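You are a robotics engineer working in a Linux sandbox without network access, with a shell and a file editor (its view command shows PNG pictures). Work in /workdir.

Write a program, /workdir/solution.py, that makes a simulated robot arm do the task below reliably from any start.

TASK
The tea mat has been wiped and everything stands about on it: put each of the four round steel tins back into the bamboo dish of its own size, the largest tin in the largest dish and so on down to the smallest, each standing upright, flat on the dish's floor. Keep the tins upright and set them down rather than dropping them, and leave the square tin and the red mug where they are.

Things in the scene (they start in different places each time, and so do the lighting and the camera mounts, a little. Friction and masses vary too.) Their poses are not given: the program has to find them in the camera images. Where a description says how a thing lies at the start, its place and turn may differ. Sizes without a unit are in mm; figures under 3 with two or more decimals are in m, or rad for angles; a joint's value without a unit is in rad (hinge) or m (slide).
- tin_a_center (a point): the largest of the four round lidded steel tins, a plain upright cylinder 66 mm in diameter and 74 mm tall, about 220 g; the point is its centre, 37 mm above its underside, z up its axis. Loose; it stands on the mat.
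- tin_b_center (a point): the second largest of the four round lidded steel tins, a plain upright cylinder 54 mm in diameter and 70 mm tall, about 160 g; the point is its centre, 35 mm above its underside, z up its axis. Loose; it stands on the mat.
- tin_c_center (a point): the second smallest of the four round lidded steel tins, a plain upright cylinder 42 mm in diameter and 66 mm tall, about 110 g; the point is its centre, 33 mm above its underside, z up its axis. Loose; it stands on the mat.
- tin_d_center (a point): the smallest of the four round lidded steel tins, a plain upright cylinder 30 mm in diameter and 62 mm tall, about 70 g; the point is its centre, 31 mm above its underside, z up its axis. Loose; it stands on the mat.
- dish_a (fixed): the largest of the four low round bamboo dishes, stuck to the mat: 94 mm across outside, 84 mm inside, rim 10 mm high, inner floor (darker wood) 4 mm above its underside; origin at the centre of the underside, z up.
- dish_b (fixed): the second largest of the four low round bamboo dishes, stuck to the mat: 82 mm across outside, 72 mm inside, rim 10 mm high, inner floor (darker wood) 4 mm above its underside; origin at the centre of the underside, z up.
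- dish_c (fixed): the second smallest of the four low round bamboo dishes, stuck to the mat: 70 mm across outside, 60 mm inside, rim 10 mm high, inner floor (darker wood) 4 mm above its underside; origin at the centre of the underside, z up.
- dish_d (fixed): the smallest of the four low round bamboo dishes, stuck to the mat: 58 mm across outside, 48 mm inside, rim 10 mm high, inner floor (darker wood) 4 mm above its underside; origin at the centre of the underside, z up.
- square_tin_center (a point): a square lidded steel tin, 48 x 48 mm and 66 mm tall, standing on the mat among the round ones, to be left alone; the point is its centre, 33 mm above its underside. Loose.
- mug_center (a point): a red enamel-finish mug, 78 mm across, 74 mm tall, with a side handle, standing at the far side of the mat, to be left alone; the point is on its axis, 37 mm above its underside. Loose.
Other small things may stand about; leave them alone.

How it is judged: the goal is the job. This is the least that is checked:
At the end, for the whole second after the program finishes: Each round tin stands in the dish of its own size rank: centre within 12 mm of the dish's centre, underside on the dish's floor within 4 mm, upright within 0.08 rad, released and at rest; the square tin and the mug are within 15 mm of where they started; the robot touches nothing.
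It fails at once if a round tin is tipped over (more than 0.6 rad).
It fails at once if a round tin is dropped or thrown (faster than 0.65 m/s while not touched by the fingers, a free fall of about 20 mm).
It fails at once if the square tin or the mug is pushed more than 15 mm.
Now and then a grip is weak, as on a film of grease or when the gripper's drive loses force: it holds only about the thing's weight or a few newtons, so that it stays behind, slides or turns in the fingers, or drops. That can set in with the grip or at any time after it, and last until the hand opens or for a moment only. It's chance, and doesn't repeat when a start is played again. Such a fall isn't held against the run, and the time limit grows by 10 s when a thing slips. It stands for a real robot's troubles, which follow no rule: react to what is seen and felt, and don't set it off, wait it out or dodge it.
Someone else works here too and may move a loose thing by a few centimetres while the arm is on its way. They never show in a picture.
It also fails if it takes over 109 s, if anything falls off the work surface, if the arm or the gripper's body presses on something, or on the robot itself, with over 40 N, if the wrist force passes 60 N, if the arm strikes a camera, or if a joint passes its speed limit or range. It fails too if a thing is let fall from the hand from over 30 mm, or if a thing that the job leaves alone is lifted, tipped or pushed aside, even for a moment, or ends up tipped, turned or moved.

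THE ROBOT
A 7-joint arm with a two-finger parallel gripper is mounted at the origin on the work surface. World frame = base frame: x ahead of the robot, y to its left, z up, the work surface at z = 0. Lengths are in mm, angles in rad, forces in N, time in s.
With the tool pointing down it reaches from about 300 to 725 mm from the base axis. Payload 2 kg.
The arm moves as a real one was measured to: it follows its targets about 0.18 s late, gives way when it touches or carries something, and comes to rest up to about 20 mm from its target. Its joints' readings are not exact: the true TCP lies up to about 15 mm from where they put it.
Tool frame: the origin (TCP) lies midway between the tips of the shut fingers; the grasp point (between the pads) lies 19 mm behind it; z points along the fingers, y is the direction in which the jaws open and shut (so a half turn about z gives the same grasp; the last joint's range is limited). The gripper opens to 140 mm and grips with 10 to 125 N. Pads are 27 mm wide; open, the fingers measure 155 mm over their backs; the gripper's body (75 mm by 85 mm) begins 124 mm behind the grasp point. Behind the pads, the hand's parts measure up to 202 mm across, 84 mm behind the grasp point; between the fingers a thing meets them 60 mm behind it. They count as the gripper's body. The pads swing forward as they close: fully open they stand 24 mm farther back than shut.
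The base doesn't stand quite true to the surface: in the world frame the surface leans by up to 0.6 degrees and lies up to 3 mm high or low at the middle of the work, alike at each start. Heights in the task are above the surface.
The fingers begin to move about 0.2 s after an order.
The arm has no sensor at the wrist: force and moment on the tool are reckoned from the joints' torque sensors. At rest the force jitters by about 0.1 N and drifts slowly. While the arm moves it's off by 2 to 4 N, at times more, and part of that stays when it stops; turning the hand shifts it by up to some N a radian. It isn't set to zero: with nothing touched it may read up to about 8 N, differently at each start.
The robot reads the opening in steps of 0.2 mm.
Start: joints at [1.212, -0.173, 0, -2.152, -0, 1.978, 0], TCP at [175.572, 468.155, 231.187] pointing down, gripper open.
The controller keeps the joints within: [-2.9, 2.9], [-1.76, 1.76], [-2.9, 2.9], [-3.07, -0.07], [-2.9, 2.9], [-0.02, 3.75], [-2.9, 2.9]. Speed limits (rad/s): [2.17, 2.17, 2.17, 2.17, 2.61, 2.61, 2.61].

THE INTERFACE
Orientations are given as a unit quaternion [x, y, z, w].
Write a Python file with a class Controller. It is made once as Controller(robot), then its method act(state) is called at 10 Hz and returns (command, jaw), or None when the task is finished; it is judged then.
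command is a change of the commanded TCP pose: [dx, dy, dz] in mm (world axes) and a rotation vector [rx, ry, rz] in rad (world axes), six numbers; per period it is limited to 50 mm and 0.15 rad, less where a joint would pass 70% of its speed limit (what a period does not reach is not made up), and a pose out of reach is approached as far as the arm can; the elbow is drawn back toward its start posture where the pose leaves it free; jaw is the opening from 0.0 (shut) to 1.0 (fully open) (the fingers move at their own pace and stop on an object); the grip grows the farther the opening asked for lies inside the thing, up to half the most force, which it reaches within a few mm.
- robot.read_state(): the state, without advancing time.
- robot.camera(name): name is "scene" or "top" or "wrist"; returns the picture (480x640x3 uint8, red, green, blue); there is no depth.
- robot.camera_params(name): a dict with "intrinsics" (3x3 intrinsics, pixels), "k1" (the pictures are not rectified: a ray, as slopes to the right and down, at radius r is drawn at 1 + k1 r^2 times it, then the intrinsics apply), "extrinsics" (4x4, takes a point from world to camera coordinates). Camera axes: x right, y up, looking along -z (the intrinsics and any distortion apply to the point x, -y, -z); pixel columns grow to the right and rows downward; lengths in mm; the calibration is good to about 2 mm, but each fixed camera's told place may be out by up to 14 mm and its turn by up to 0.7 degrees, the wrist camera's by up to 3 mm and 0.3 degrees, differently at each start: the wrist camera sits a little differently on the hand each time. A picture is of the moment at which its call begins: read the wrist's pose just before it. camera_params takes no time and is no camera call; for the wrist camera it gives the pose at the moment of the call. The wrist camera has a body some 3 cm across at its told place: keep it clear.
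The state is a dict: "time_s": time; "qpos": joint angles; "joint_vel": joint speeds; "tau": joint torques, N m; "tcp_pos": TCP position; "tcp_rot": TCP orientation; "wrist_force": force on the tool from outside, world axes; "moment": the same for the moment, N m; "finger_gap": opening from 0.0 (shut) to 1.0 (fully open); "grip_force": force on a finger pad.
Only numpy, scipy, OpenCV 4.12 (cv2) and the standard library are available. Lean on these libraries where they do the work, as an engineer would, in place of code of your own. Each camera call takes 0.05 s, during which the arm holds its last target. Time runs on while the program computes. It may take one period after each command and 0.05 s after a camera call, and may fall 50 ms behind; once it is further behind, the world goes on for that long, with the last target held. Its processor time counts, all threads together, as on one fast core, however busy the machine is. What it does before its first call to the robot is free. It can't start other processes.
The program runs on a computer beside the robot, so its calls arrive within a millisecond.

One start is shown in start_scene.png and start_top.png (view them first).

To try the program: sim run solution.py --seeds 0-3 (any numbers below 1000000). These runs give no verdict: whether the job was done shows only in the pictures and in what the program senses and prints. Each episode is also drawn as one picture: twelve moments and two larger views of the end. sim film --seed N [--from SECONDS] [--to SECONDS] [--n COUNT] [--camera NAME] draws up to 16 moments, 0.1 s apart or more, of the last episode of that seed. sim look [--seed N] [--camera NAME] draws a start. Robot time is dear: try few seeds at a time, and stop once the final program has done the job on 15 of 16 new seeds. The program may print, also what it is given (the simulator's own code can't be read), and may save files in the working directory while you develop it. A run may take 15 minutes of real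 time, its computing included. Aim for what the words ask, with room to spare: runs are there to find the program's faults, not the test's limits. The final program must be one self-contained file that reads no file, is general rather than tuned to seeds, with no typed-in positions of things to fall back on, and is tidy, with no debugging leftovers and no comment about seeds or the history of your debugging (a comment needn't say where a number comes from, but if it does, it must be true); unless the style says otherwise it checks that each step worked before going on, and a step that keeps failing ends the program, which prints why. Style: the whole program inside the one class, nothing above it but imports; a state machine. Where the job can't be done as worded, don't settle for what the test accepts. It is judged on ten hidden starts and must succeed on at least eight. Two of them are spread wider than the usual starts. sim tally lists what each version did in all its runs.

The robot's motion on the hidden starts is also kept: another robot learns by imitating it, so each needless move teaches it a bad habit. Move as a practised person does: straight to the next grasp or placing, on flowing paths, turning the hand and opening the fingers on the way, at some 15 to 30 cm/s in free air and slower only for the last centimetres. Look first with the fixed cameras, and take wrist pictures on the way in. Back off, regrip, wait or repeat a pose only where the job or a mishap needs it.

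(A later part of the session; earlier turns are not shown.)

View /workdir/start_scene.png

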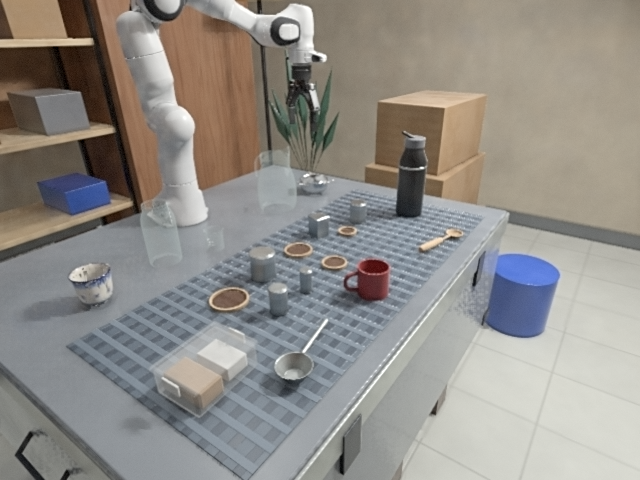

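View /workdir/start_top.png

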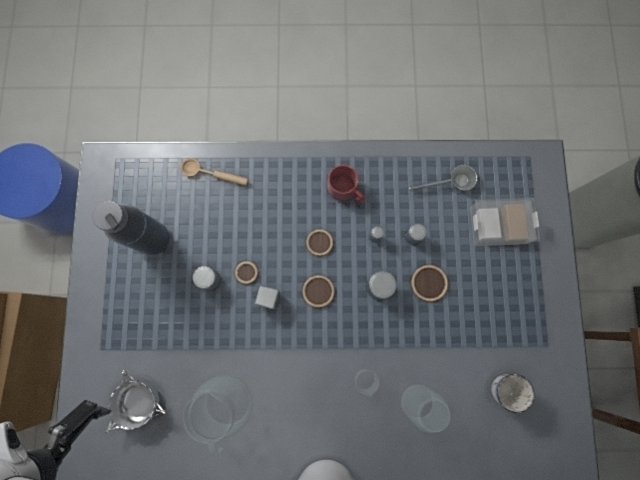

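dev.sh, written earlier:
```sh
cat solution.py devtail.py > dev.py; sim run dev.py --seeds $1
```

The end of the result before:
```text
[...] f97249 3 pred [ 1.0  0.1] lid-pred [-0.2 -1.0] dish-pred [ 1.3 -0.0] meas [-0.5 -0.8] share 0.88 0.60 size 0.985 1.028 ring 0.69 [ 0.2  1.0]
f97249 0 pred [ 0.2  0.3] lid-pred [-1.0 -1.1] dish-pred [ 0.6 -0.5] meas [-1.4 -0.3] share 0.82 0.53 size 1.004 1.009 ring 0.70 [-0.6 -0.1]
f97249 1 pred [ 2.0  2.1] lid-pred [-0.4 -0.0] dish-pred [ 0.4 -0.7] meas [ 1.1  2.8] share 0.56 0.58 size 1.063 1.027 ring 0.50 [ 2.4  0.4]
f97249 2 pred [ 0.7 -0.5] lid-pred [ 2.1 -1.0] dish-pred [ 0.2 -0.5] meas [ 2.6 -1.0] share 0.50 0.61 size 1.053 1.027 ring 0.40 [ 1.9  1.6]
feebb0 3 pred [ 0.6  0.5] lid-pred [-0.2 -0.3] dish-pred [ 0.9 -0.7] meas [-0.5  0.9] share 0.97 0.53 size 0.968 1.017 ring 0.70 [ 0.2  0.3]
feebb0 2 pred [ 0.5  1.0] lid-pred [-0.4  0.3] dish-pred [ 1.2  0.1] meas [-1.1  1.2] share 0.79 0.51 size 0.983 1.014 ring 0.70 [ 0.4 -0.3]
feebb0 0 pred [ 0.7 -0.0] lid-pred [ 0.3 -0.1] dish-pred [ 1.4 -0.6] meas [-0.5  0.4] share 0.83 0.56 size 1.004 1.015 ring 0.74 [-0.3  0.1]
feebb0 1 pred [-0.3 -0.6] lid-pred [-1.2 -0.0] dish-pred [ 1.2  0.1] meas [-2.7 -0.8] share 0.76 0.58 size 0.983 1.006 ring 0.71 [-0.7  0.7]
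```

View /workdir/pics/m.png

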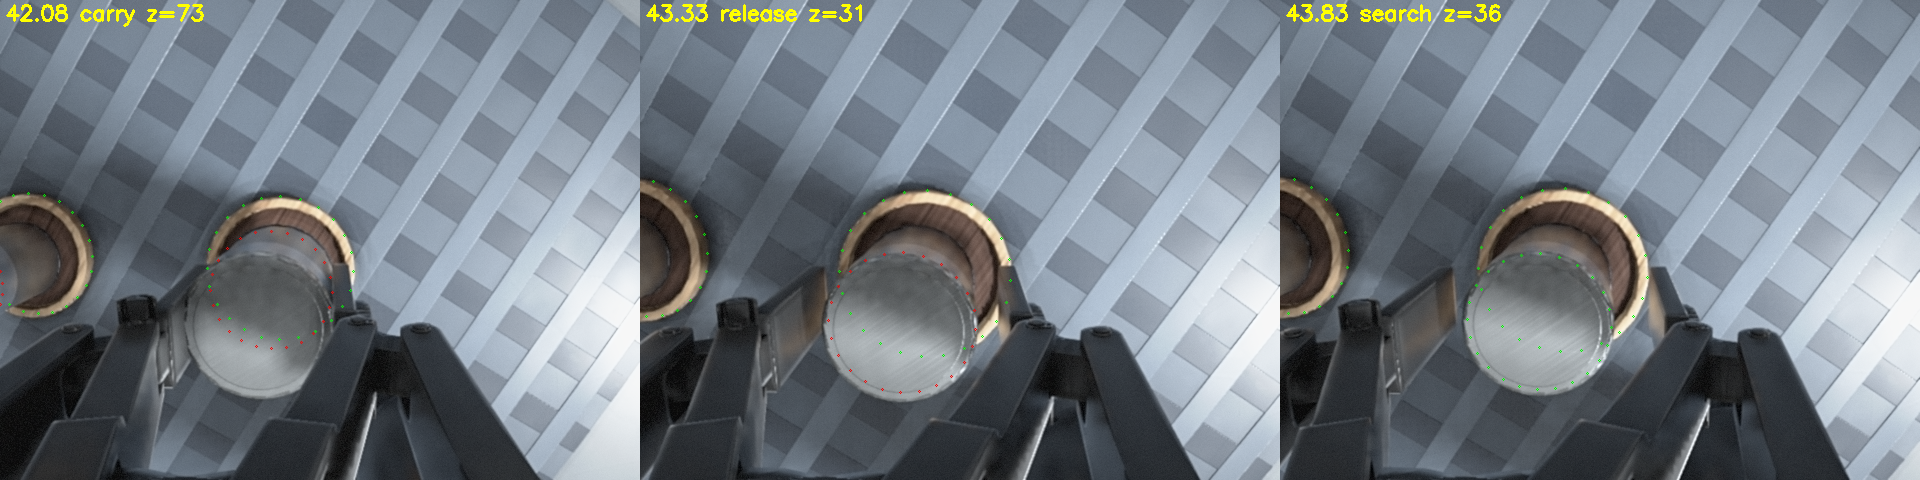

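```bash
cd /workdir && wc -l solution.py && sed -n 1,330p solution.py
```

```bash
cd /workdir && sed -n 331,800p solution.py
```

```bash
cd /workdir && cat dev.sh devtail.py summ.py t_top.py ed.py; sim tally
```

```text
739 solution.py
import itertools
from types import SimpleNamespace

import cv2
import numpy as np
from scipy import ndimage
from scipy.spatial.transform import Rotation


class Controller:
    """Puts four round tins into the dishes of their size.

    The top camera maps the mat; the wrist camera corrects each target on the
    way in and watches the tin in the hand. Each state is a method that moves
    the reference pose and returns the next state, or None to finish:

        survey -> reach -> grip -> carry -> set_down -> release -> ... -> withdraw

    with search and stand_back for a tin that is lost. Units: mm, rad, N, s.
    """

    # Rows of the map: the round tins (largest first), their dishes, the square tin.
    TINS, DISHES, SQUARE = range(4), range(4, 8), 8
    RADIUS = np.array([33, 27, 21, 15, 47, 41, 35, 29, 27.0])
    HEIGHT = np.array([74, 70, 66, 62, 10, 10, 10, 10, 66.0])
    WEIGHT = (2.2, 1.6, 1.1, 0.7)
    SQUARE_HALF_SIDE = 24.0
    DISH_FLOOR = 4.0
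    TALLEST = 74.0

    STROKE = 140.0
    FINGER_ROOM = 15.0      # between an open pad and the tin
    GRASP_HEIGHT = 22.0     # of the fingertips above the tin's underside
    FIRM_GRIP = 40.0
    MAX_TRIES = 5
    FRESH = 0.8             # how long a wrist sighting is trusted

    PERIOD = 0.1
    LAGS = np.array([0.19, 0.23, 0.27])     # the arm follows the mean of these past targets
    SPEED, CLIMB_SPEED, TOUCH_SPEED, ACCEL = 250.0, 160.0, 32.0, 600.0
    TURN_SPEED, TURN_ACCEL = 0.9, 3.0

    CELL = 2.0              # grid of the rectified pictures
    ANGLES = np.arange(72) * np.pi / 36
    SPOKES = np.c_[np.cos(ANGLES), np.sin(ANGLES), np.zeros(72)]

    def __init__(self, robot):
        cv2.setNumThreads(1)
        self.robot = robot
        self.rng = np.random.default_rng(0)
        self.state = self.survey
        self.ref = None                     # wanted x, y, z, two tilts and yaw of the tool
        self.jaw = self.STROKE
        self.map = np.zeros((9, 2))         # where things stand, in the top camera's frame
        self.shift = np.zeros(2)            # from there to the arm's frame, near the hand
        self.place = np.zeros((9, 2))       # where things stand, in the arm's frame
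        self.seen = np.full(9, -np.inf)     # when the wrist camera last saw each thing
        self.level, self.level_count = 0.0, 1   # height of the mat in the arm's frame
        self.jaw_middle = 0.0               # tool y at which the wrist camera sees a held tin
        self.shot_time = -np.inf
        self.placed = set()
        self.tries = np.zeros(4, int)

    def act(self, state):
        self.sense(state)
        following = self.state()
        if following is None:
            return None
        if following != self.state:
            self.state, self.since = following, self.now
        return self.drive(), self.jaw / self.STROKE

    # ------------------------------------------------------------------ states

    def survey(self):
        """Map the mat with the top camera."""
        eye = np.linalg.inv(self.robot.camera_params("wrist")["extrinsics"])[:3, 3]
        self.camera_mount = (eye - self.pose[:3]) @ self.tool[:, :2]
        if self.map_mat():
            return self.next_tin()
        return self.survey if self.now < 3 else self.give_up("tins or dishes not found")

    def reach(self):
        """Fly to the tin and lower the open fingers round it."""
        tin = self.tin
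        if self.picture_due() and np.linalg.norm(self.place[tin] - self.pose[:2]) < 150:
            self.look(self.shoot("wrist"))
            self.aim_hand(self.place[tin])
        if self.ref[2] > self.level + self.TALLEST + 30:
            self.jaw = self.opening()
        goal = self.hand_over(self.place[tin], [0, self.jaw_middle])
        if self.inside_gate() and np.linalg.norm(goal - self.ref[:2]) > self.FINGER_ROOM - 3:
            return self.retry("has moved")
        if self.inside_gate() and self.error[2] < -14:
            return self.retry("cannot be reached: a finger has met something")
        self.end_leg_at(self.base_of(tin) + self.GRASP_HEIGHT)
        fresh = self.now - self.seen[tin] < self.FRESH
        self.follow(goal, fresh and self.lateral_error(goal) < 8)
        if self.leg.waited > 2:
            return self.begin_search("is not where it stood")
        if self.remaining() < 5 and self.pose[2] < self.leg.z[-1] + 12:
            self.jaw = 2 * self.RADIUS[tin] - 20
            return self.grip
        return self.reach if self.now - self.since < 15 else self.give_up("the way down is blocked")

    def grip(self):
        """Close the fingers, and lift once they press firmly on a thing of the right size."""
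        self.follow(self.leg.end, True)
        width = 2 * self.RADIUS[self.tin]
        if self.force > self.FIRM_GRIP and width - 10 < self.gap < width + 4:
            along = (self.place[self.tin] - self.pose[:2]) @ self.tool[:2, 0]
            self.held = SimpleNamespace(gap=self.gap, hang=self.pose[2] - self.base_of(self.tin),
                                        offset=np.array([along, self.jaw_middle]),
                                        fixes=[], slides=[0.0, 0.0], slide=0.0, weak=0, spot=None)
            return self.begin_carry()
        if self.now - self.since < 0.9:
            return self.grip
        self.report(f"is not gripped firmly ({self.force:.0f} N at {self.gap:.0f} mm)")
        return self.begin_release()

    def carry(self):
        """Take the tin to just above where it is to stand, watching the grip."""
        held, dish = self.held, self.tin + 4
        if self.gap < held.gap - 6:
            return self.begin_search("has slipped out of the fingers")
        if self.picture_due():
            view = self.shoot("wrist")
            self.look(view, held_lid=self.watch_held_tin(view))
            self.aim_hand(self.destination())
        self.put(self.tin, self.pose[:2] + self.tool[:2, :2] @ held.offset)
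        held.weak = held.weak + 1 if self.force < self.FIRM_GRIP else 0
        if (held.weak > 1 or held.slide > 0) and held.spot is None:
            lifting = self.leg.at < self.leg.arc[1] + 25
            if lifting or np.linalg.norm(self.place[dish] - self.ref[:2]) > 110:
                self.report("is slipping: putting it down to grip it again")
                held.spot = self.leg.start + self.tool[:2, :2] @ held.offset if lifting else self.free_spot()
                return self.begin_carry()
        self.end_leg_at(self.rest_height() + 7)
        goal = self.hand_over(self.destination(), held.offset)
        known = held.spot is not None or self.now - self.seen[dish] < self.FRESH + self.leg.waited * 2
        self.follow(goal, known and self.lateral_error(goal) < 6)
        if self.remaining() < 1:
            self.loads = []
            return self.set_down
        return self.carry if self.now - self.since < 15 else self.give_up("cannot line up with the dish")

    def set_down(self):
        """Sink slowly until the tin is felt to stand."""
        if self.gap < self.held.gap - 6:
            return self.begin_search("has slipped out of the fingers")
        self.ref[2] -= self.TOUCH_SPEED * self.step_time()
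        self.loads.append(self.lift_force)
        pressed = self.lift_force - np.median(self.loads[:3]) > 2.5 and self.velocity[2] > -12
        # A weak grip feels nothing: the fingers then slide down along the standing tin.
        lowest = max(self.rest_height() - self.held.slide - 13, self.level + 14)
        if pressed or self.error[2] < -12 or self.pose[2] < lowest:
            self.put(self.tin, self.pose[:2] + self.tool[:2, :2] @ self.held.offset)
            self.ref[2], self.bias[2] = self.pose[2], 0.0
            return self.begin_release()
        return self.set_down

    def release(self):
        """Open the fingers and see where the tin stands."""
        if self.gap < self.jaw - 10:
            return self.release if self.now - self.since < 3 else self.give_up("the fingers do not open")
        self.look(self.shoot("wrist"))
        if self.seen[self.tin] < self.now:
            return self.begin_search("cannot be made out between the fingers")
        return self.judge_tin()

    def withdraw(self):
        """Lift the hand clear, and check that every tin is still in its dish."""
        self.follow(self.leg.end, True)
        if self.remaining() > 1 or self.velocity[2] > 30:
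            return self.withdraw
        self.look(self.shoot("wrist"))
        self.glance()
        if self.pending():
            return self.next_tin()
        print("all four tins stand in their dishes")
        return None

    def search(self):
        """Hover over where the tin was lost until it is seen standing still."""
        self.follow(self.leg.end, True)
        if self.picture_due():
            before, seen = self.place[self.tin].copy(), self.seen[self.tin]
            self.look(self.shoot("wrist"), wanted=self.tin)
            still = np.linalg.norm(self.place[self.tin] - before) < 4
            if still and self.since < seen < self.seen[self.tin]:
                return self.judge_tin()
        if self.now - self.since < 3:
            return self.search
        side = -np.sign(self.place[self.tin][1])
        self.plan_hover(np.array([450.0, 300.0 * side]), self.level + 230)
        return self.stand_back

    def stand_back(self):
        """Move out of the top camera's way and look for the tin all over the mat."""
        self.follow(self.leg.end, True)
        if self.remaining() > 1:
            return self.stand_back
        if self.tin in self.glance(wanted=self.tin):
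            return self.retry("is found again")
        return self.give_up(f"tin {'abcd'[self.tin]} is nowhere to be seen standing; it may have tipped over")

    # ------------------------------------------------------------- transitions

    def pending(self):
        return [tin for tin in self.TINS
                if tin not in self.placed or np.linalg.norm(self.map[tin] - self.map[tin + 4]) > 11]

    def judge_tin(self):
        """Go on if the tin just seen stands in its dish; else take it again."""
        tin, dish = self.tin, self.tin + 4
        offset = self.place[tin] - self.place[dish]
        if np.linalg.norm(offset) > 7.5 or self.now - self.seen[dish] > 3:
            return self.retry("is not in its dish yet")
        self.report(f"stands {np.linalg.norm(offset):.1f} mm from its dish's centre")
        self.map[tin] = self.map[dish] + offset
        self.placed.add(tin)
        return self.next_tin()

    def next_tin(self):
        """Start on the first tin of the shortest tour, or withdraw."""
        if self.placed and self.pending():
            self.glance()
        if not self.pending():
            self.plan_hover(self.ref[:2], self.level + self.TALLEST + 40)
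            return self.withdraw

        def length(order):
            stops = [self.ref[:2]] + [self.place[k] for tin in order for k in (tin, tin + 4)]
            return np.linalg.norm(np.diff(stops, axis=0), axis=1).sum()

        self.tin = min(itertools.permutations(self.pending()), key=length)[0]
        if self.tin in self.placed:
            self.placed.remove(self.tin)
            return self.retry("has left its dish")
        return self.begin_reach()

    def begin_reach(self):
        spot, base = self.place[self.tin], self.base_of(self.tin)
        grasp, lid = base + self.GRASP_HEIGHT, base + self.HEIGHT[self.tin]
        if np.linalg.norm(spot - self.ref[:2]) < 9 and self.ref[2] < lid:
            self.plan_leg(spot, grasp, free=grasp, top=grasp, home=grasp, gate=-np.inf)
        else:
            clear = self.level + self.TALLEST + 8
            self.plan_leg(spot, grasp, free=clear, top=clear + 45, home=clear + 8, gate=lid + 16)
            self.aim_hand(spot)
        self.since = self.now
        return self.reach

    def begin_carry(self):
        """Plan the way with the tin: low over a clear mat, high where anything stands near it."""
        spot, base = self.destination(), self.level + self.held.hang + self.held.slide
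        room = self.room(np.linspace(self.ref[:2], spot, 40), (*self.TINS, self.SQUARE)).min()
        if room > self.RADIUS[self.tin] + 55 or np.linalg.norm(spot - self.ref[:2]) < 15:
            over, top = base + 28, base + 50
        else:
            over, top = base + self.TALLEST - 15, base + self.TALLEST + 30
        if self.held.spot is not None:
            top = self.ref[2]
        self.plan_leg(spot, self.rest_height() + 7, free=min(over, top), top=top, home=min(over, top),
                      gate=base + 18, end_speed=self.TOUCH_SPEED, ease=0.5)
        self.aim_hand(spot)
        return self.carry

    def begin_release(self):
        self.jaw = self.opening()
        return self.release

    def begin_search(self, why):
        self.report(why)
        self.jaw = self.opening()
        self.plan_hover(self.place[self.tin], self.level + 160)
        return self.search

    def retry(self, why):
        self.report(why)
        self.tries[self.tin] += 1
        if self.tries[self.tin] > self.MAX_TRIES:
            return self.give_up(f"tin {'abcd'[self.tin]} keeps failing")
        return self.begin_reach()

    def report(self, news):
        print(f"{self.now:5.1f} s: tin {'abcd'[self.tin]} {news}")

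    @staticmethod
    def give_up(why):
        print(f"giving up: {why}")

    # ---------------------------------------------------------------- geometry

    @staticmethod
    def bearing(point):
        return np.arctan2(point[1], point[0])

    def opening(self):
        return 2 * (self.RADIUS[self.tin] + self.FINGER_ROOM)

    def put(self, thing, place):
        self.place[thing], self.map[thing] = place, place - self.shift

    def base_of(self, thing):
        """Height of a standing thing's underside."""
        dishes = np.linalg.norm(self.map[self.DISHES] - self.map[thing], axis=1)
        return self.level + self.DISH_FLOOR * (thing in self.TINS and dishes.min() < 12)

    def destination(self):
        return self.place[self.tin + 4] if self.held.spot is None else self.held.spot

    def rest_height(self):
        """Height of the TCP when the held tin stands at its destination."""
        floor = self.DISH_FLOOR if self.held.spot is None else 0
        return self.level + floor + self.held.hang + self.held.slide

    def hand_over(self, spot, offset):
        """Where the TCP has to be for a point at the given tool x, y to be over a spot."""
        cos, sin = np.cos(self.leg.yaw), np.sin(self.leg.yaw)
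        return spot - np.array([[cos, sin], [sin, -cos]]) @ offset

    def room(self, points, things):
        """Distance from points to the nearest of some things on the map, or to clutter."""
        things = [thing for thing in things if thing != self.tin]
        radii = np.r_[self.RADIUS[:8], self.SQUARE_HALF_SIDE * 2 ** 0.5][things]
        gaps = np.linalg.norm(points[..., None, :] - self.place[things], axis=-1) - radii
        return np.minimum(gaps.min(-1), self.distance(self.to_clutter, points))

    def distance(self, field, points):
```

```text
        cells = (points - self.shift - self.field_origin) / self.CELL
        return ndimage.map_coordinates(field, np.moveaxis(cells, -1, 0), order=1, mode="nearest")

    def free_spot(self):
        """The nearest bare spot of the mat with room for the held tin and the open fingers."""
        points = self.grid(self.ref[:2] - 120, self.ref[:2] + 121, 0)[::2, ::2, :2].reshape(-1, 2)
        radius = self.RADIUS[self.tin]
        lack = (np.maximum(radius + 32 - self.room(points, (*self.TINS, self.SQUARE)), 0)
                + np.maximum(radius + 10 - self.room(points, self.DISHES), 0)
                + np.maximum(np.abs(np.linalg.norm(points, axis=1) - 560) - 150, 0))
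        return points[np.argmin(20 * lack + np.linalg.norm(points - self.ref[:2], axis=1))]

    def aim_hand(self, spot):
        """Choose the least turn of the hand that leaves it room at a spot."""
        if self.inside_gate() or self.leg.arc[-2] < 75:
            return
        yaws = self.leg.yaw + np.arange(-63, 64) * 0.05
        yaws = yaws[np.abs(yaws - self.bearing(spot)) < 2.4]
        ahead = np.c_[np.cos(yaws), np.sin(yaws)][:, None]
        aside = np.c_[np.sin(yaws), -np.cos(yaws)][:, None]

        def outline(points):
            points = np.array(points, float)
            return spot + points[:, :1] * ahead + points[:, 1:] * aside

        back = self.opening() / 2 + 10
        pads = outline([(x, y) for x in (-14, 0, 14) for y in (-back, back)])
        links = outline([(x, side * (back + y)) for x in (-20, 20) for y in (20, 45) for side in (-1, 1)])
        camera = outline([self.camera_mount])
        cost = (np.maximum(22 - self.room(pads, (*self.TINS, self.SQUARE)).min(1), 0) ** 2 / 60
                + np.maximum(20 - self.distance(self.to_unknown, links), 0).sum(1) / 15
                + np.maximum(55 - self.distance(self.to_unknown, camera), 0).sum(1) / 12
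                + np.abs(yaws - self.leg.yaw))
        if self.leg.at == 0 or cost.min() < cost[np.abs(yaws - self.leg.yaw).argmin()] - 0.4:
            self.leg.yaw = yaws[cost.argmin()]

    # ------------------------------------------------------------------ motion

    def sense(self, state):
        self.now = state["time_s"]
        self.tool = Rotation.from_quat(state["tcp_rot"]).as_matrix()
        self.gap = state["finger_gap"] * self.STROKE
        self.force = state["grip_force"]
        self.lift_force = state["wrist_force"][2]
        yaw = np.arctan2(self.tool[1, 0], self.tool[0, 0])
        pose = np.r_[state["tcp_pos"], self.tool[1, 2], -self.tool[0, 2], yaw]
        if self.ref is None:
            self.ref = pose * [1, 1, 1, 0, 0, 1]
            self.bias = pose - self.ref
            self.times, self.wanted, self.biases = [self.now], [self.ref.copy()], [self.bias.copy()]
            self.pose = self.target = pose
            self.sensed = self.since = self.now - self.PERIOD
            self.climbing = 0.0
        pose[5] = np.unwrap([self.ref[5], yaw])[1]
        dt = self.now - self.sensed
        self.velocity = (pose[:3] - self.pose[:3]) / dt
        last, self.pose, self.sensed = self.pose, pose, self.now
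        self.error = self.lagged(self.wanted) - pose

        # Friction keeps the arm off its target: learn by how much, except while in contact.
        gain = 1 - np.exp(-dt / np.array([0.25, 0.25, 0.4, 0.8, 0.8, 0.8]))
        if self.state in (self.grip, self.release):
            gain[:] = 0
        if self.state == self.set_down:
            gain[2] = 0
        limit = np.array([35, 35, 25, 0.06, 0.06, 0.2])
        change = gain * (np.clip(self.lagged(self.biases) + self.error, -limit, limit) - self.bias)
        # Along the arm's reach the errors at speed pass by themselves and are not worth learning.
        outward = pose[:2] / np.linalg.norm(pose[:2])
        haste = self.velocity @ self.velocity
        change[:2] -= outward * (change[:2] @ outward) * haste / (haste + 35 ** 2)
        self.bias += change
        swing = self.bearing(pose) - self.bearing(last)
        self.bias[:3] = Rotation.from_rotvec([0, 0, swing]).apply(self.bias[:3])

    def lagged(self, history):
        """The part of a history of targets that the arm has got to by now."""
        return np.array([np.interp(self.now - self.LAGS, self.times[-10:], column).mean()
                         for column in np.transpose(history[-10:])])

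    def step_time(self):
        """Time the next command has to cover: one period and any taken by a picture."""
        return min(self.now + self.PERIOD - self.times[-1], 0.15)

    def lead(self):
        """Offset of the target that makes up for the arm's known lag, wrist friction and sag."""
        step = self.ref[:3] - self.wanted[-1][:3]
        velocity = step / self.step_time()
        outward = np.r_[self.ref[:2], 0] / np.linalg.norm(self.ref[:2])
        sideways = np.cross([0, 0, 1], outward)
        self.climbing = np.clip(self.climbing + step[2] / 17, -1, 1)
        sag = 2.4 * self.WEIGHT[self.tin] if self.state in (self.carry, self.set_down) else 0
        return np.r_[outward * (0.035 * velocity @ outward - 5.2 * self.climbing)
                     - sideways * (0.035 * velocity @ sideways) + [0, 0, sag], 0, 0, 0]

    def drive(self):
        """The command that takes the arm to the reference pose."""
        last, self.target = self.target, self.ref + self.bias + self.lead()
        self.times.append(self.now + self.PERIOD)
        self.wanted.append(self.ref.copy())
        self.biases.append(self.bias.copy())
        old, new = (Rotation.from_rotvec([*pose[3:5], 0]) * Rotation.from_rotvec([0, 0, pose[5]])
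                    for pose in (last, self.target))
        return np.r_[self.target[:3] - last[:3], (new * old.inv()).as_rotvec()]

    def plan_leg(self, end, end_z, free, top, home, gate, end_speed=20.0, ease=0.35):
        """Plan an arch: straight up to `free`, across at `top`, straight down from `home`.

        The hand goes below the height `gate` only when it is lined up with its goal,
        and slows to `end_speed` with the time constant `ease`.
        """
        start, start_z = self.ref[:2].copy(), self.ref[2]
        span = max(np.linalg.norm(end - start), 1e-3)
        free = max(free, start_z)
        top = max(free, home, min(top, home + span / 2))
        out = min(span / 2, 2 * (top - free))
        back = min(span - out, 2 * (top - home), 150)
        t = np.linspace(0, 1, 20)
        x = np.r_[0, out * t ** 2, span - back * (1 - t) ** 2, span]
        z = np.r_[start_z, top - (top - free) * (1 - t) ** 2, top - (top - home) * t ** 2, end_z]
        arc = np.r_[0, np.cumsum(np.hypot(np.diff(x), np.diff(z)) + 1e-6)]
        gate = np.interp(gate, z[:20:-1], arc[:20:-1])
        self.leg = SimpleNamespace(start=start, end=end.copy(), share=x / span, z=z, arc=arc, gate=gate,
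                                   end_speed=end_speed, ease=ease, yaw=self.ref[5], at=0.0,
                                   speed=0.0, turn_rate=0.0, waited=0.0)

    def plan_hover(self, spot, height):
        height = max(height, self.ref[2])
        self.plan_leg(spot, height, free=self.level + self.TALLEST + 20, top=height, home=height, gate=-np.inf)

    def end_leg_at(self, height):
        """Change the height at which the leg's last descent ends."""
        leg = self.leg
        height = min(height, leg.z[21])
        leg.z = np.r_[leg.z[:21], np.maximum(leg.z[21:-1], height), height]
        leg.arc[-1] = leg.arc[-2] + leg.z[-2] - height + 1e-6

    def remaining(self):
        return self.leg.arc[-1] - self.leg.at

    def inside_gate(self):
        return self.leg.at > self.leg.gate + 1

    def lateral_error(self, goal):
        return np.linalg.norm(goal - self.leg.end + self.error[:2])

    def follow(self, goal, lined_up):
        """Advance along the leg, bending its end toward the latest goal."""
        leg, dt = self.leg, self.step_time()
        pull = (goal - leg.end) * min(1, dt / 0.15)
        leg.end = leg.end + pull * min(1, 120 * dt / max(np.linalg.norm(pull), 1e-6))

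        turn = leg.yaw - self.ref[5]
        steep = np.ptp(np.interp(leg.at + np.array([0, 50]), leg.arc, leg.z)) / 50
        limit = min(self.SPEED + (self.CLIMB_SPEED - self.SPEED) * steep,
                    leg.end_speed + self.remaining() / leg.ease)
        if abs(turn) > 0.1:
            # Pace the flight so that the turn is over before the hand is among the tins.
            limit = min(limit, max(leg.arc[-2] - leg.at, 0) * self.TURN_SPEED / abs(turn))
        if not (lined_up or self.inside_gate()):
            limit = min(limit, self.braking(leg.gate - leg.at, self.ACCEL, dt))
            leg.waited += dt * (limit < 10)
        leg.speed = min(limit, leg.speed + self.ACCEL * dt)
        leg.at = min(leg.at + leg.speed * dt, leg.arc[-1])
        self.ref[:2] = leg.start + np.interp(leg.at, leg.arc, leg.share) * (leg.end - leg.start)
        self.ref[2] = np.interp(leg.at, leg.arc, leg.z)

        if leg.at > leg.arc[1]:
            leg.turn_rate = min(self.TURN_SPEED, self.braking(abs(turn), self.TURN_ACCEL, dt),
                                leg.turn_rate + self.TURN_ACCEL * dt)
            # The last joint also undoes the swing of the base, and must not be asked too much.
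            swing = self.bearing(self.ref) - self.bearing(self.wanted[-1])
            self.ref[5] += np.clip(np.sign(turn) * leg.turn_rate * dt, swing - 0.16, swing + 0.16)

    @staticmethod
    def braking(distance, accel, dt):
        """Speed for the next step from which a stop within the distance is possible."""
        distance = max(distance, 0)
        return min(distance / dt, np.sqrt((accel * dt / 2) ** 2 + 2 * accel * distance) - accel * dt / 2)

    # ------------------------------------------------------------------ vision

    def picture_due(self):
        return self.now - self.shot_time > 0.2

    def shoot(self, name):
        camera = self.robot.camera_params(name)
        self.shot_time = self.now
        image = self.robot.camera(name)
        self.now = self.robot.read_state()["time_s"]
        return SimpleNamespace(**camera, image=image, eye=np.linalg.inv(camera["extrinsics"])[:3, 3])

    @staticmethod
    def project(view, points):
        local = points @ view.extrinsics[:3, :3].T + view.extrinsics[:3, 3]
        slopes = local[..., :2] * [1, -1] / -local[..., 2:]
        slopes *= 1 + view.k1 * np.minimum((slopes ** 2).sum(-1, keepdims=True), 1.5)
        return (slopes * np.diag(view.intrinsics)[:2] + view.intrinsics[:2, 2]).astype(np.float32)

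    def grid(self, low, high, z):
        x, y = np.meshgrid(*(np.arange(a, b, self.CELL) for a, b in zip(low, high)), indexing="ij")
        return np.dstack([x, y, np.full_like(x, z)])

    def sample(self, view, points):
        """Warmth (log of red over blue) and log brightness at a 2-D array of world points."""
        pixels = cv2.remap(view.image, self.project(view, points), None, cv2.INTER_LINEAR,
                           borderMode=cv2.BORDER_REPLICATE)
        logs = np.log(pixels.astype(np.float32) + 5)
        return logs[..., 0] - logs[..., 2], logs[..., 1]

    def likeness(self, thing, warmth, light):
        """Higher on the thing than round it: bamboo is warm, steel neutral, the mat blue."""
        if thing in self.DISHES:
            return np.clip(warmth, -0.4, 0.4) + 0.3 * light
        return 0.3 * light - np.abs(warmth - 0.04)

    def candidates(self, thing, grid, warmth, light, allowed, count):
        """The best (place, score) matches of a ring of the thing's size in a rectified picture."""
        gx, gy = np.gradient(cv2.GaussianBlur(self.likeness(thing, warmth, light), (0, 0), 0.8))
        size = np.hypot(gx, gy) + (0.07 if thing in self.DISHES else 0.025)
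        radius = self.RADIUS[thing] / self.CELL
        i, j = np.mgrid[(slice(-int(radius) - 3, int(radius) + 4),) * 2]
        distance = np.hypot(i, j) + 1e-6
        ring = np.exp(-(distance - radius) ** 2)
        ring /= ring.sum() * distance
        score = -cv2.filter2D(gx / size, -1, ring * i) - cv2.filter2D(gy / size, -1, ring * j)
        if thing not in self.DISHES:
            allowed = allowed & (cv2.blur(warmth, (9, 9)) < 0.15)
        score = np.where(allowed, score, -1).astype(np.float32)
        found = []
        for _ in range(count):
            _, best, _, (column, row) = cv2.minMaxLoc(score)
            found.append((grid[row, column, :2], best))
            cv2.circle(score, (column, row), 10, -1, -1)
        return found

    def fit_outline(self, view, thing, guess, z):
        """Fit the edge of a lid or rim in the plane at height z.

        Returns its centre, its size relative to the true one, and the share of
        the edge that supports the fit.
        """
        nominal = self.RADIUS[thing]
        pixel = max((view.eye[2] - z) / view.intrinsics[0, 0], 0.5)
        radii = nominal + np.arange(-6.5, 6.6, 0.25)
        warmth, light = self.sample(view, np.r_[guess, z] + self.SPOKES[:, None] * radii[:, None])
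        fall = -4 * pixel * ndimage.gaussian_filter1d(self.likeness(thing, warmth, light), 3 * pixel,
                                                      order=1, mode="nearest")
        edge = radii[fall.argmax(1)]
        valid = (fall.max(1) > 0.02) & (np.abs(edge - nominal) < 6.4)
        if thing in self.DISHES:
            valid &= (warmth * (np.abs(edge[:, None] - radii - 2.5) < 1.5)).max(1) > 0.12
        if valid.sum() < 15:
            return guess, 1.0, 0.0
        if thing == self.SQUARE:
            corner = np.angle(((edge - edge[valid].mean()) * np.exp(4j * self.ANGLES))[valid].sum()) / 4
            shape = self.SQUARE_HALF_SIDE / np.cos((self.ANGLES - corner) % (np.pi / 2) - np.pi / 4)
        else:
            shape = nominal
        excess = edge - shape - 0.4 * pixel     # blur widens every outline a little

        basis = np.c_[self.SPOKES[:, :2], np.ones(len(edge))]
        triples = self.rng.choice(np.flatnonzero(valid), (100, 3))
        trials = (np.linalg.pinv(basis[triples]) @ excess[triples][..., None])[..., 0]
        tolerance, size_tolerance = 0.5 + 0.45 * pixel, 1 + 0.06 * nominal
        support = valid & (np.abs(trials @ basis.T - excess) < tolerance)
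        support &= np.abs(trials[:, 2:]) < size_tolerance
        good = support[support.sum(1).argmax()]
        for _ in range(2):
            fit = np.linalg.lstsq(basis[good], excess[good], rcond=None)[0]
            good = valid & (np.abs(basis @ fit - excess) < tolerance)
        centre = guess + np.linalg.lstsq(basis[good, :2], excess[good], rcond=None)[0]
        return centre, 1 + fit[2] / nominal, good.mean() * (abs(fit[2]) < size_tolerance)

    def locate(self, view, thing, places, reach, least_share):
        """The fit of a standing thing within reach of its place and clear of the others', or None."""
        near = places[thing]
        z = self.base_of(thing) + self.HEIGHT[thing]
        margin = reach + self.RADIUS[thing] + 8
        grid = self.grid(near - margin, near + margin, z)
        allowed = np.linalg.norm(grid[..., :2] - near, axis=2) < reach
        if thing not in self.DISHES:
            for other in {*self.TINS, self.SQUARE} - {thing}:
                allowed &= np.linalg.norm(grid[..., :2] - places[other], axis=2) > 22
        fits = [self.fit_outline(view, thing, guess, z)
                for guess, score in self.candidates(thing, grid, *self.sample(view, grid), allowed, 2)
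                if score > 0.5 * least_share]
        return max((fit for fit in fits if fit[2] > least_share), key=lambda fit: fit[2], default=None)

    def map_mat(self):
        """Find every tin and dish in the top picture; False if one is missing."""
        view = self.shoot("top")
        self.field_origin = np.array([280, -560])
        free = True
        for things, z in ((self.DISHES, 10), ((*self.TINS, self.SQUARE), 68)):
            grid = self.grid(self.field_origin, (860, 560), z)
            warmth, light = self.sample(view, grid)
            free &= np.linalg.norm(grid[..., :2], axis=2) < 780
            for thing in things:
                matches = []
                for guess, score in self.candidates(thing, grid, warmth, light, free, 3):
                    centre, _, share = self.fit_outline(view, thing, guess, self.HEIGHT[thing])
                    matches.append((score * share, centre))
                quality, self.map[thing] = max(matches, key=lambda match: match[0])
                if quality < 0.25:
                    return False
                free &= np.linalg.norm(grid[..., :2] - self.map[thing], axis=2) > self.RADIUS[thing]
        self.place = self.map.copy()
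        self.map_clutter(view, grid, warmth, light)
        return True

    def map_clutter(self, view, grid, warmth, light):
        """Map what else stands about: things less blue than the mat, or dark and without its weave."""
        warmth, light = (cv2.GaussianBlur(layer, (0, 0), 1.2) for layer in (warmth, light))
        mat = cv2.blur(cv2.morphologyEx(warmth, cv2.MORPH_OPEN, np.ones((71, 71))), (25, 25))
        weave = cv2.blur(np.abs(light - cv2.blur(light, (11, 1))), (11, 7))
        dark = light < np.median(light) - np.where(weave < 0.03, 0.25, 1.0)
        bulk = ndimage.binary_dilation(ndimage.binary_erosion(dark, iterations=10), iterations=19)
        clutter = (warmth - mat > 0.13) | bulk
        for thing, place in enumerate(self.map):
            scale = (view.eye[2] - grid[0, 0, 2]) / (view.eye[2] - self.HEIGHT[thing])
            drawn = view.eye[:2] + scale * (place - view.eye[:2])
            clutter &= np.linalg.norm(grid[..., :2] - drawn, axis=2) > self.RADIUS[thing] + 20
        clutter = ndimage.binary_opening(clutter, iterations=2)
        # The mug is no taller than a tin; anything else may reach up to the gripper's body.
        unknown = clutter & ~ndimage.binary_dilation(warmth > 0.3, iterations=10)
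        self.to_clutter, self.to_unknown = (ndimage.distance_transform_edt(~mask) * self.CELL
                                            for mask in (clutter, unknown))

    def glance(self, wanted=None):
        """Follow loose things that the top camera sees to have moved; returns those it sees."""
        view = self.shoot("top")
        found = []
        for thing in (*self.TINS, self.SQUARE):
            fit = self.locate(view, thing, self.map, 350 if thing == wanted else 60, 0.7)
            if fit is not None:
                found.append(thing)
                if np.linalg.norm(fit[0] - self.map[thing]) > 5:
                    self.put(thing, fit[0] + self.shift)
        return found

    def look(self, view, held_lid=None, wanted=None):
        """Sight the things near the hand; correct the map, its shift and the mat's height."""
        places = self.place.copy()
        if held_lid is not None:
            # Being nearer, the lid in the hand looks like a larger one standing behind it.
            sight = held_lid - view.eye
            places[self.tin] = view.eye[:2] + sight[:2] * (self.level + 68 - view.eye[2]) / sight[2]
        fixes, levels = {}, []
        for thing, place in enumerate(places):
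            far = np.linalg.norm(place - self.pose[:2]) > 150
            if far and thing != wanted or thing == self.tin and held_lid is not None:
                continue
            if thing in self.DISHES:
                fit = self.locate(view, thing, places, 45, 0.35)
            else:
                fit = self.locate(view, thing, places, 180 if thing == wanted else 80, 0.45)
            if fit is None:
                continue
            centre, size, share = fit
            if thing in self.DISHES or share > 0.58 or np.linalg.norm(centre - place) < 14:
                fixes[thing] = centre
            if share > 0.75 and thing != self.SQUARE:
                levels.append((view.eye[2] - self.base_of(thing) - self.HEIGHT[thing]) * (1 - 1 / size))
        if levels:
            self.level_count = min(self.level_count + 1, 12)
            self.level += np.median(levels) / self.level_count

        # Dishes cannot move; loose things tell the shift only if they seem not to have.
        shifts = {thing: centre - self.map[thing] for thing, centre in fixes.items()}
        tolerance = 12 if np.isfinite(self.seen).any() else 45
        steady = [shift for thing, shift in shifts.items()
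                  if thing in self.DISHES or np.linalg.norm(shift - self.shift) < tolerance]
        if steady:
            self.shift = np.median(steady, axis=0)
        stale = self.now - self.seen > 2 * self.FRESH
        self.place[stale] = self.map[stale] + self.shift
        for thing, centre in fixes.items():
            self.place[thing], self.seen[thing] = centre, self.now
            if thing not in self.DISHES and np.linalg.norm(shifts[thing] - self.shift) > 12:
                self.put(thing, centre)

    def watch_held_tin(self, view):
        """Measure where the lid sits in the hand at first, and later how far it has slid down.

        Returns the lid's centre.
        """
        held, fits = self.held, []
        for slide in held.slides[-1] + np.array([0, 12, 24]):
            lid = self.pose[:3] + self.tool @ [*held.offset, held.hang + slide - self.HEIGHT[self.tin]]
            centre, size, share = self.fit_outline(view, self.tin, lid[:2], lid[2])
            fits.append((share - 2 * abs(size - 1), slide, lid, centre))
            if share > 0.5:
                break
        quality, slide, lid, centre = max(fits, key=lambda fit: fit[0])
        if quality < 0.35:
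            return fits[0][2]
        moved = (centre - lid[:2]) @ self.tool[:2, :2]
        if self.leg.at < 25 and held.spot is None and slide == 0:
            held.fixes.append(held.offset + moved)
            held.offset = np.median(held.fixes, axis=0)
            self.jaw_middle = held.offset[1]
            return lid
        # The camera looks on at a slant, so a lid that sinks seems to move toward it.
        sight = (lid - view.eye) @ self.tool
        held.slides.append(max(slide - moved[0] * sight[2] / sight[0], 0))
        if min(held.slides[-2:]) > 8 or held.slides[-1] > 16:
            held.slide = held.slides[-1]
        return lid
```

```text
cat solution.py devtail.py > dev.py; sim run dev.py --seeds $1


import pickle, os, time, copy
Base = Controller
class Controller(Base):
    def __init__(s, robot):
        super().__init__(robot); s.log=[]; s.views=[]; s.dir='/workdir/data/run_'+os.urandom(3).hex(); os.makedirs(s.dir); print(s.dir)
    def shoot(s, name):
        v=super().shoot(name); f=f'{s.dir}/{len(s.views)}.npy'; np.save(f,v.image)
        s.views.append(dict(vars(v),image=f,name=name,t=s.now,state=s.state.__name__,pose=s.pose.copy(),tool=s.tool.copy(),place=s.place.copy(),level=s.level,tin=getattr(s,'tin',None),gap=s.gap,held=copy.deepcopy(getattr(s,'held',None)))); return v
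    def inject(s,out): return out
    def act(s, st):
        t=time.process_time(); name=s.state.__name__
        try: out=s.inject(super().act(st))
        except Exception:
            import traceback; traceback.print_exc(); out=None
        h=getattr(s,'held',None)
        s.log.append(dict(st=st,state=name,ref=s.ref.copy(),bias=s.bias.copy(),sent=s.target.copy(),err=s.error.copy(),pose=s.pose.copy(),map=s.map.copy(),shift=s.shift.copy(),place=s.place.copy(),level=s.level,seen=s.seen.copy(),now=s.now,tin=getattr(s,'tin',0),jaw=s.jaw,cpu=time.process_time()-t,slide=h.slides[-1] if h else 0,out=out,held=copy.deepcopy(h),waited=s.leg.waited if hasattr(s,'leg') else 0))
        if out is None or len(s.log)%20==0: pickle.dump((s.log,s.views),open(s.dir+'/log.pkl','wb'))
        return out
import pickle,sys,numpy as np,glob,os
np.set_printoptions(precision=1,suppress=True)
runs=sys.argv[1:]
if len(runs)==1 and len(runs[0])<3: runs=[d[-6:] for d in sorted(glob.glob('data/run_*'),key=os.path.getmtime)[-int(runs[0]):]]
for run in runs:
    L,V=pickle.load(open(f'data/run_{run}/log.pkl','rb'));out=[];print('==',run,'maxcpu',round(max(e['cpu'] for e in L[1:]),3),'q7',np.ptp([e['st']['qpos'][6] for e in L]).round(1),'maxslide',round(max(e['slide'] for e in L),1))
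    for p,e in zip(L,L[1:]):
        for k in range(9):
            if np.linalg.norm(p['map'][k]-e['map'][k])>8 and not(k==e['tin'] and e['state'] in('carry',)): print('  moved',round(e['now'],2),e['state'],k,p['map'][k],e['map'][k])
        if p['state']!=e['state']:
            k=p['tin']
            if p['state'] in('reach','carry') and p['waited']>0: out.append(f"wait {p['state']} {p['waited']:.1f}")
            if e['state']=='release' and p['state']=='set_down':
                h=p['held'];out.append(f"[pred {np.linalg.norm(p['place'][k]-p['place'][k+4]):.1f} dz {p['pose'][2]-p['level']-4-h.hang:.1f} hang {h.hang:.0f} off {h.offset} F {e['st']['wrist_force'][2]:.0f}]")
    print('  ',*out)
import pickle,numpy as np,cv2,time
from solution import Controller
class R:
    def __init__(s,d): s.d=d
    def camera(s,n): return s.d[n][0]
    def camera_params(s,n): return s.d[n][1]
    def read_state(s): return s.d['state']
ims=[]
for i in range(16):
    d=pickle.load(open(f'data/s{i}.pkl','rb'));c=Controller(R(d));c.now=0;t=time.time();ok=c.map_mat()
    v=c.shoot('top');g=c.grid((280,-560),(860,560),68)
    print(i,ok,[round(c.fit_outline(v,k,c.place[k],c.HEIGHT[k])[2],2).item() for k in range(9)],'cross',c.fit_outline(v,1,c.place[8],68)[2].round(2),c.fit_outline(v,8,c.place[1],68)[2].round(2),c.fit_outline(v,2,c.place[8],68)[2].round(2))
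    o=cv2.remap(v.image,c.project(v,g),None,1)[...,::-1].copy()
    if ok:o[c.to_clutter==0,1]=200;o[c.to_unknown==0,0]=250
    for k,p in enumerate(c.place): cv2.circle(o,(int((p[1]+560)/2),int((p[0]-280)/2)),int(c.RADIUS[k]/2),(0,0,255) if k<8 else (255,0,0))
    ims.append(o[::-1,::-1])
cv2.imwrite('pics/m.png',np.vstack([np.hstack(ims[i*4:i*4+4]) for i in range(4)]))
class Ed:
    def __enter__(s): s.s=open('/workdir/solution.py').read(); return s.rep
    def rep(s,a,b):
        assert s.s.count(a)==1,(s.s.count(a),a)
        s.s=s.s.replace(a,b)
    def __exit__(s,t,*a):
        if t is None: open('/workdir/solution.py','w').write(s.s)
version 1, probe0.py: 16 runs, on seeds 0-15; peak wrist force 0 N, highest fall 0 mm, largest shift of a thing to be left alone 0 mm
version 2, probe1.py: 1 runs, on seeds 4; peak wrist force 13 N, highest fall 0 mm, largest shift of a thing to be left alone 0 mm
version 3, probe1.py: 1 runs, on seeds 4; peak wrist force 13 N, highest fall 0 mm, largest shift of a thing to be left alone 0 mm
version 4, dev.py: 1 runs, on seeds 4; peak wrist force 8 N, highest fall 0 mm, largest shift of a thing to be left alone 0 mm
version 5, dev.py: 4 runs, on seeds 0-3; peak wrist force 12 N, highest fall 0 mm, largest shift of a thing to be left alone 0 mm
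version 6, dev.py: 4 runs, on seeds 1,5-7; peak wrist force 12 N, highest fall 7 mm, largest shift of a thing to be left alone 0 mm
version 7, dev.py: 4 runs, on seeds 8-11; peak wrist force 13 N, highest fall 0 mm, largest shift of a thing to be left alone 0 mm
version 8, dev.py: 4 runs, on seeds 11-14; peak wrist force 12 N, highest fall 0 mm, largest shift of a thing to be left alone 0 mm
version 9, dev_inj.py: 3 runs, on seeds 7,15-16; peak wrist force 12 N, highest fall 81 mm, largest shift of a thing to be left alone 0 mm
version 10, dev_inj.py: 3 runs, on seeds 7,15,17; peak wrist force 13 N, highest fall 1 mm, largest shift of a thing to be left alone 0 mm
The program as it stands hasn't run.
```

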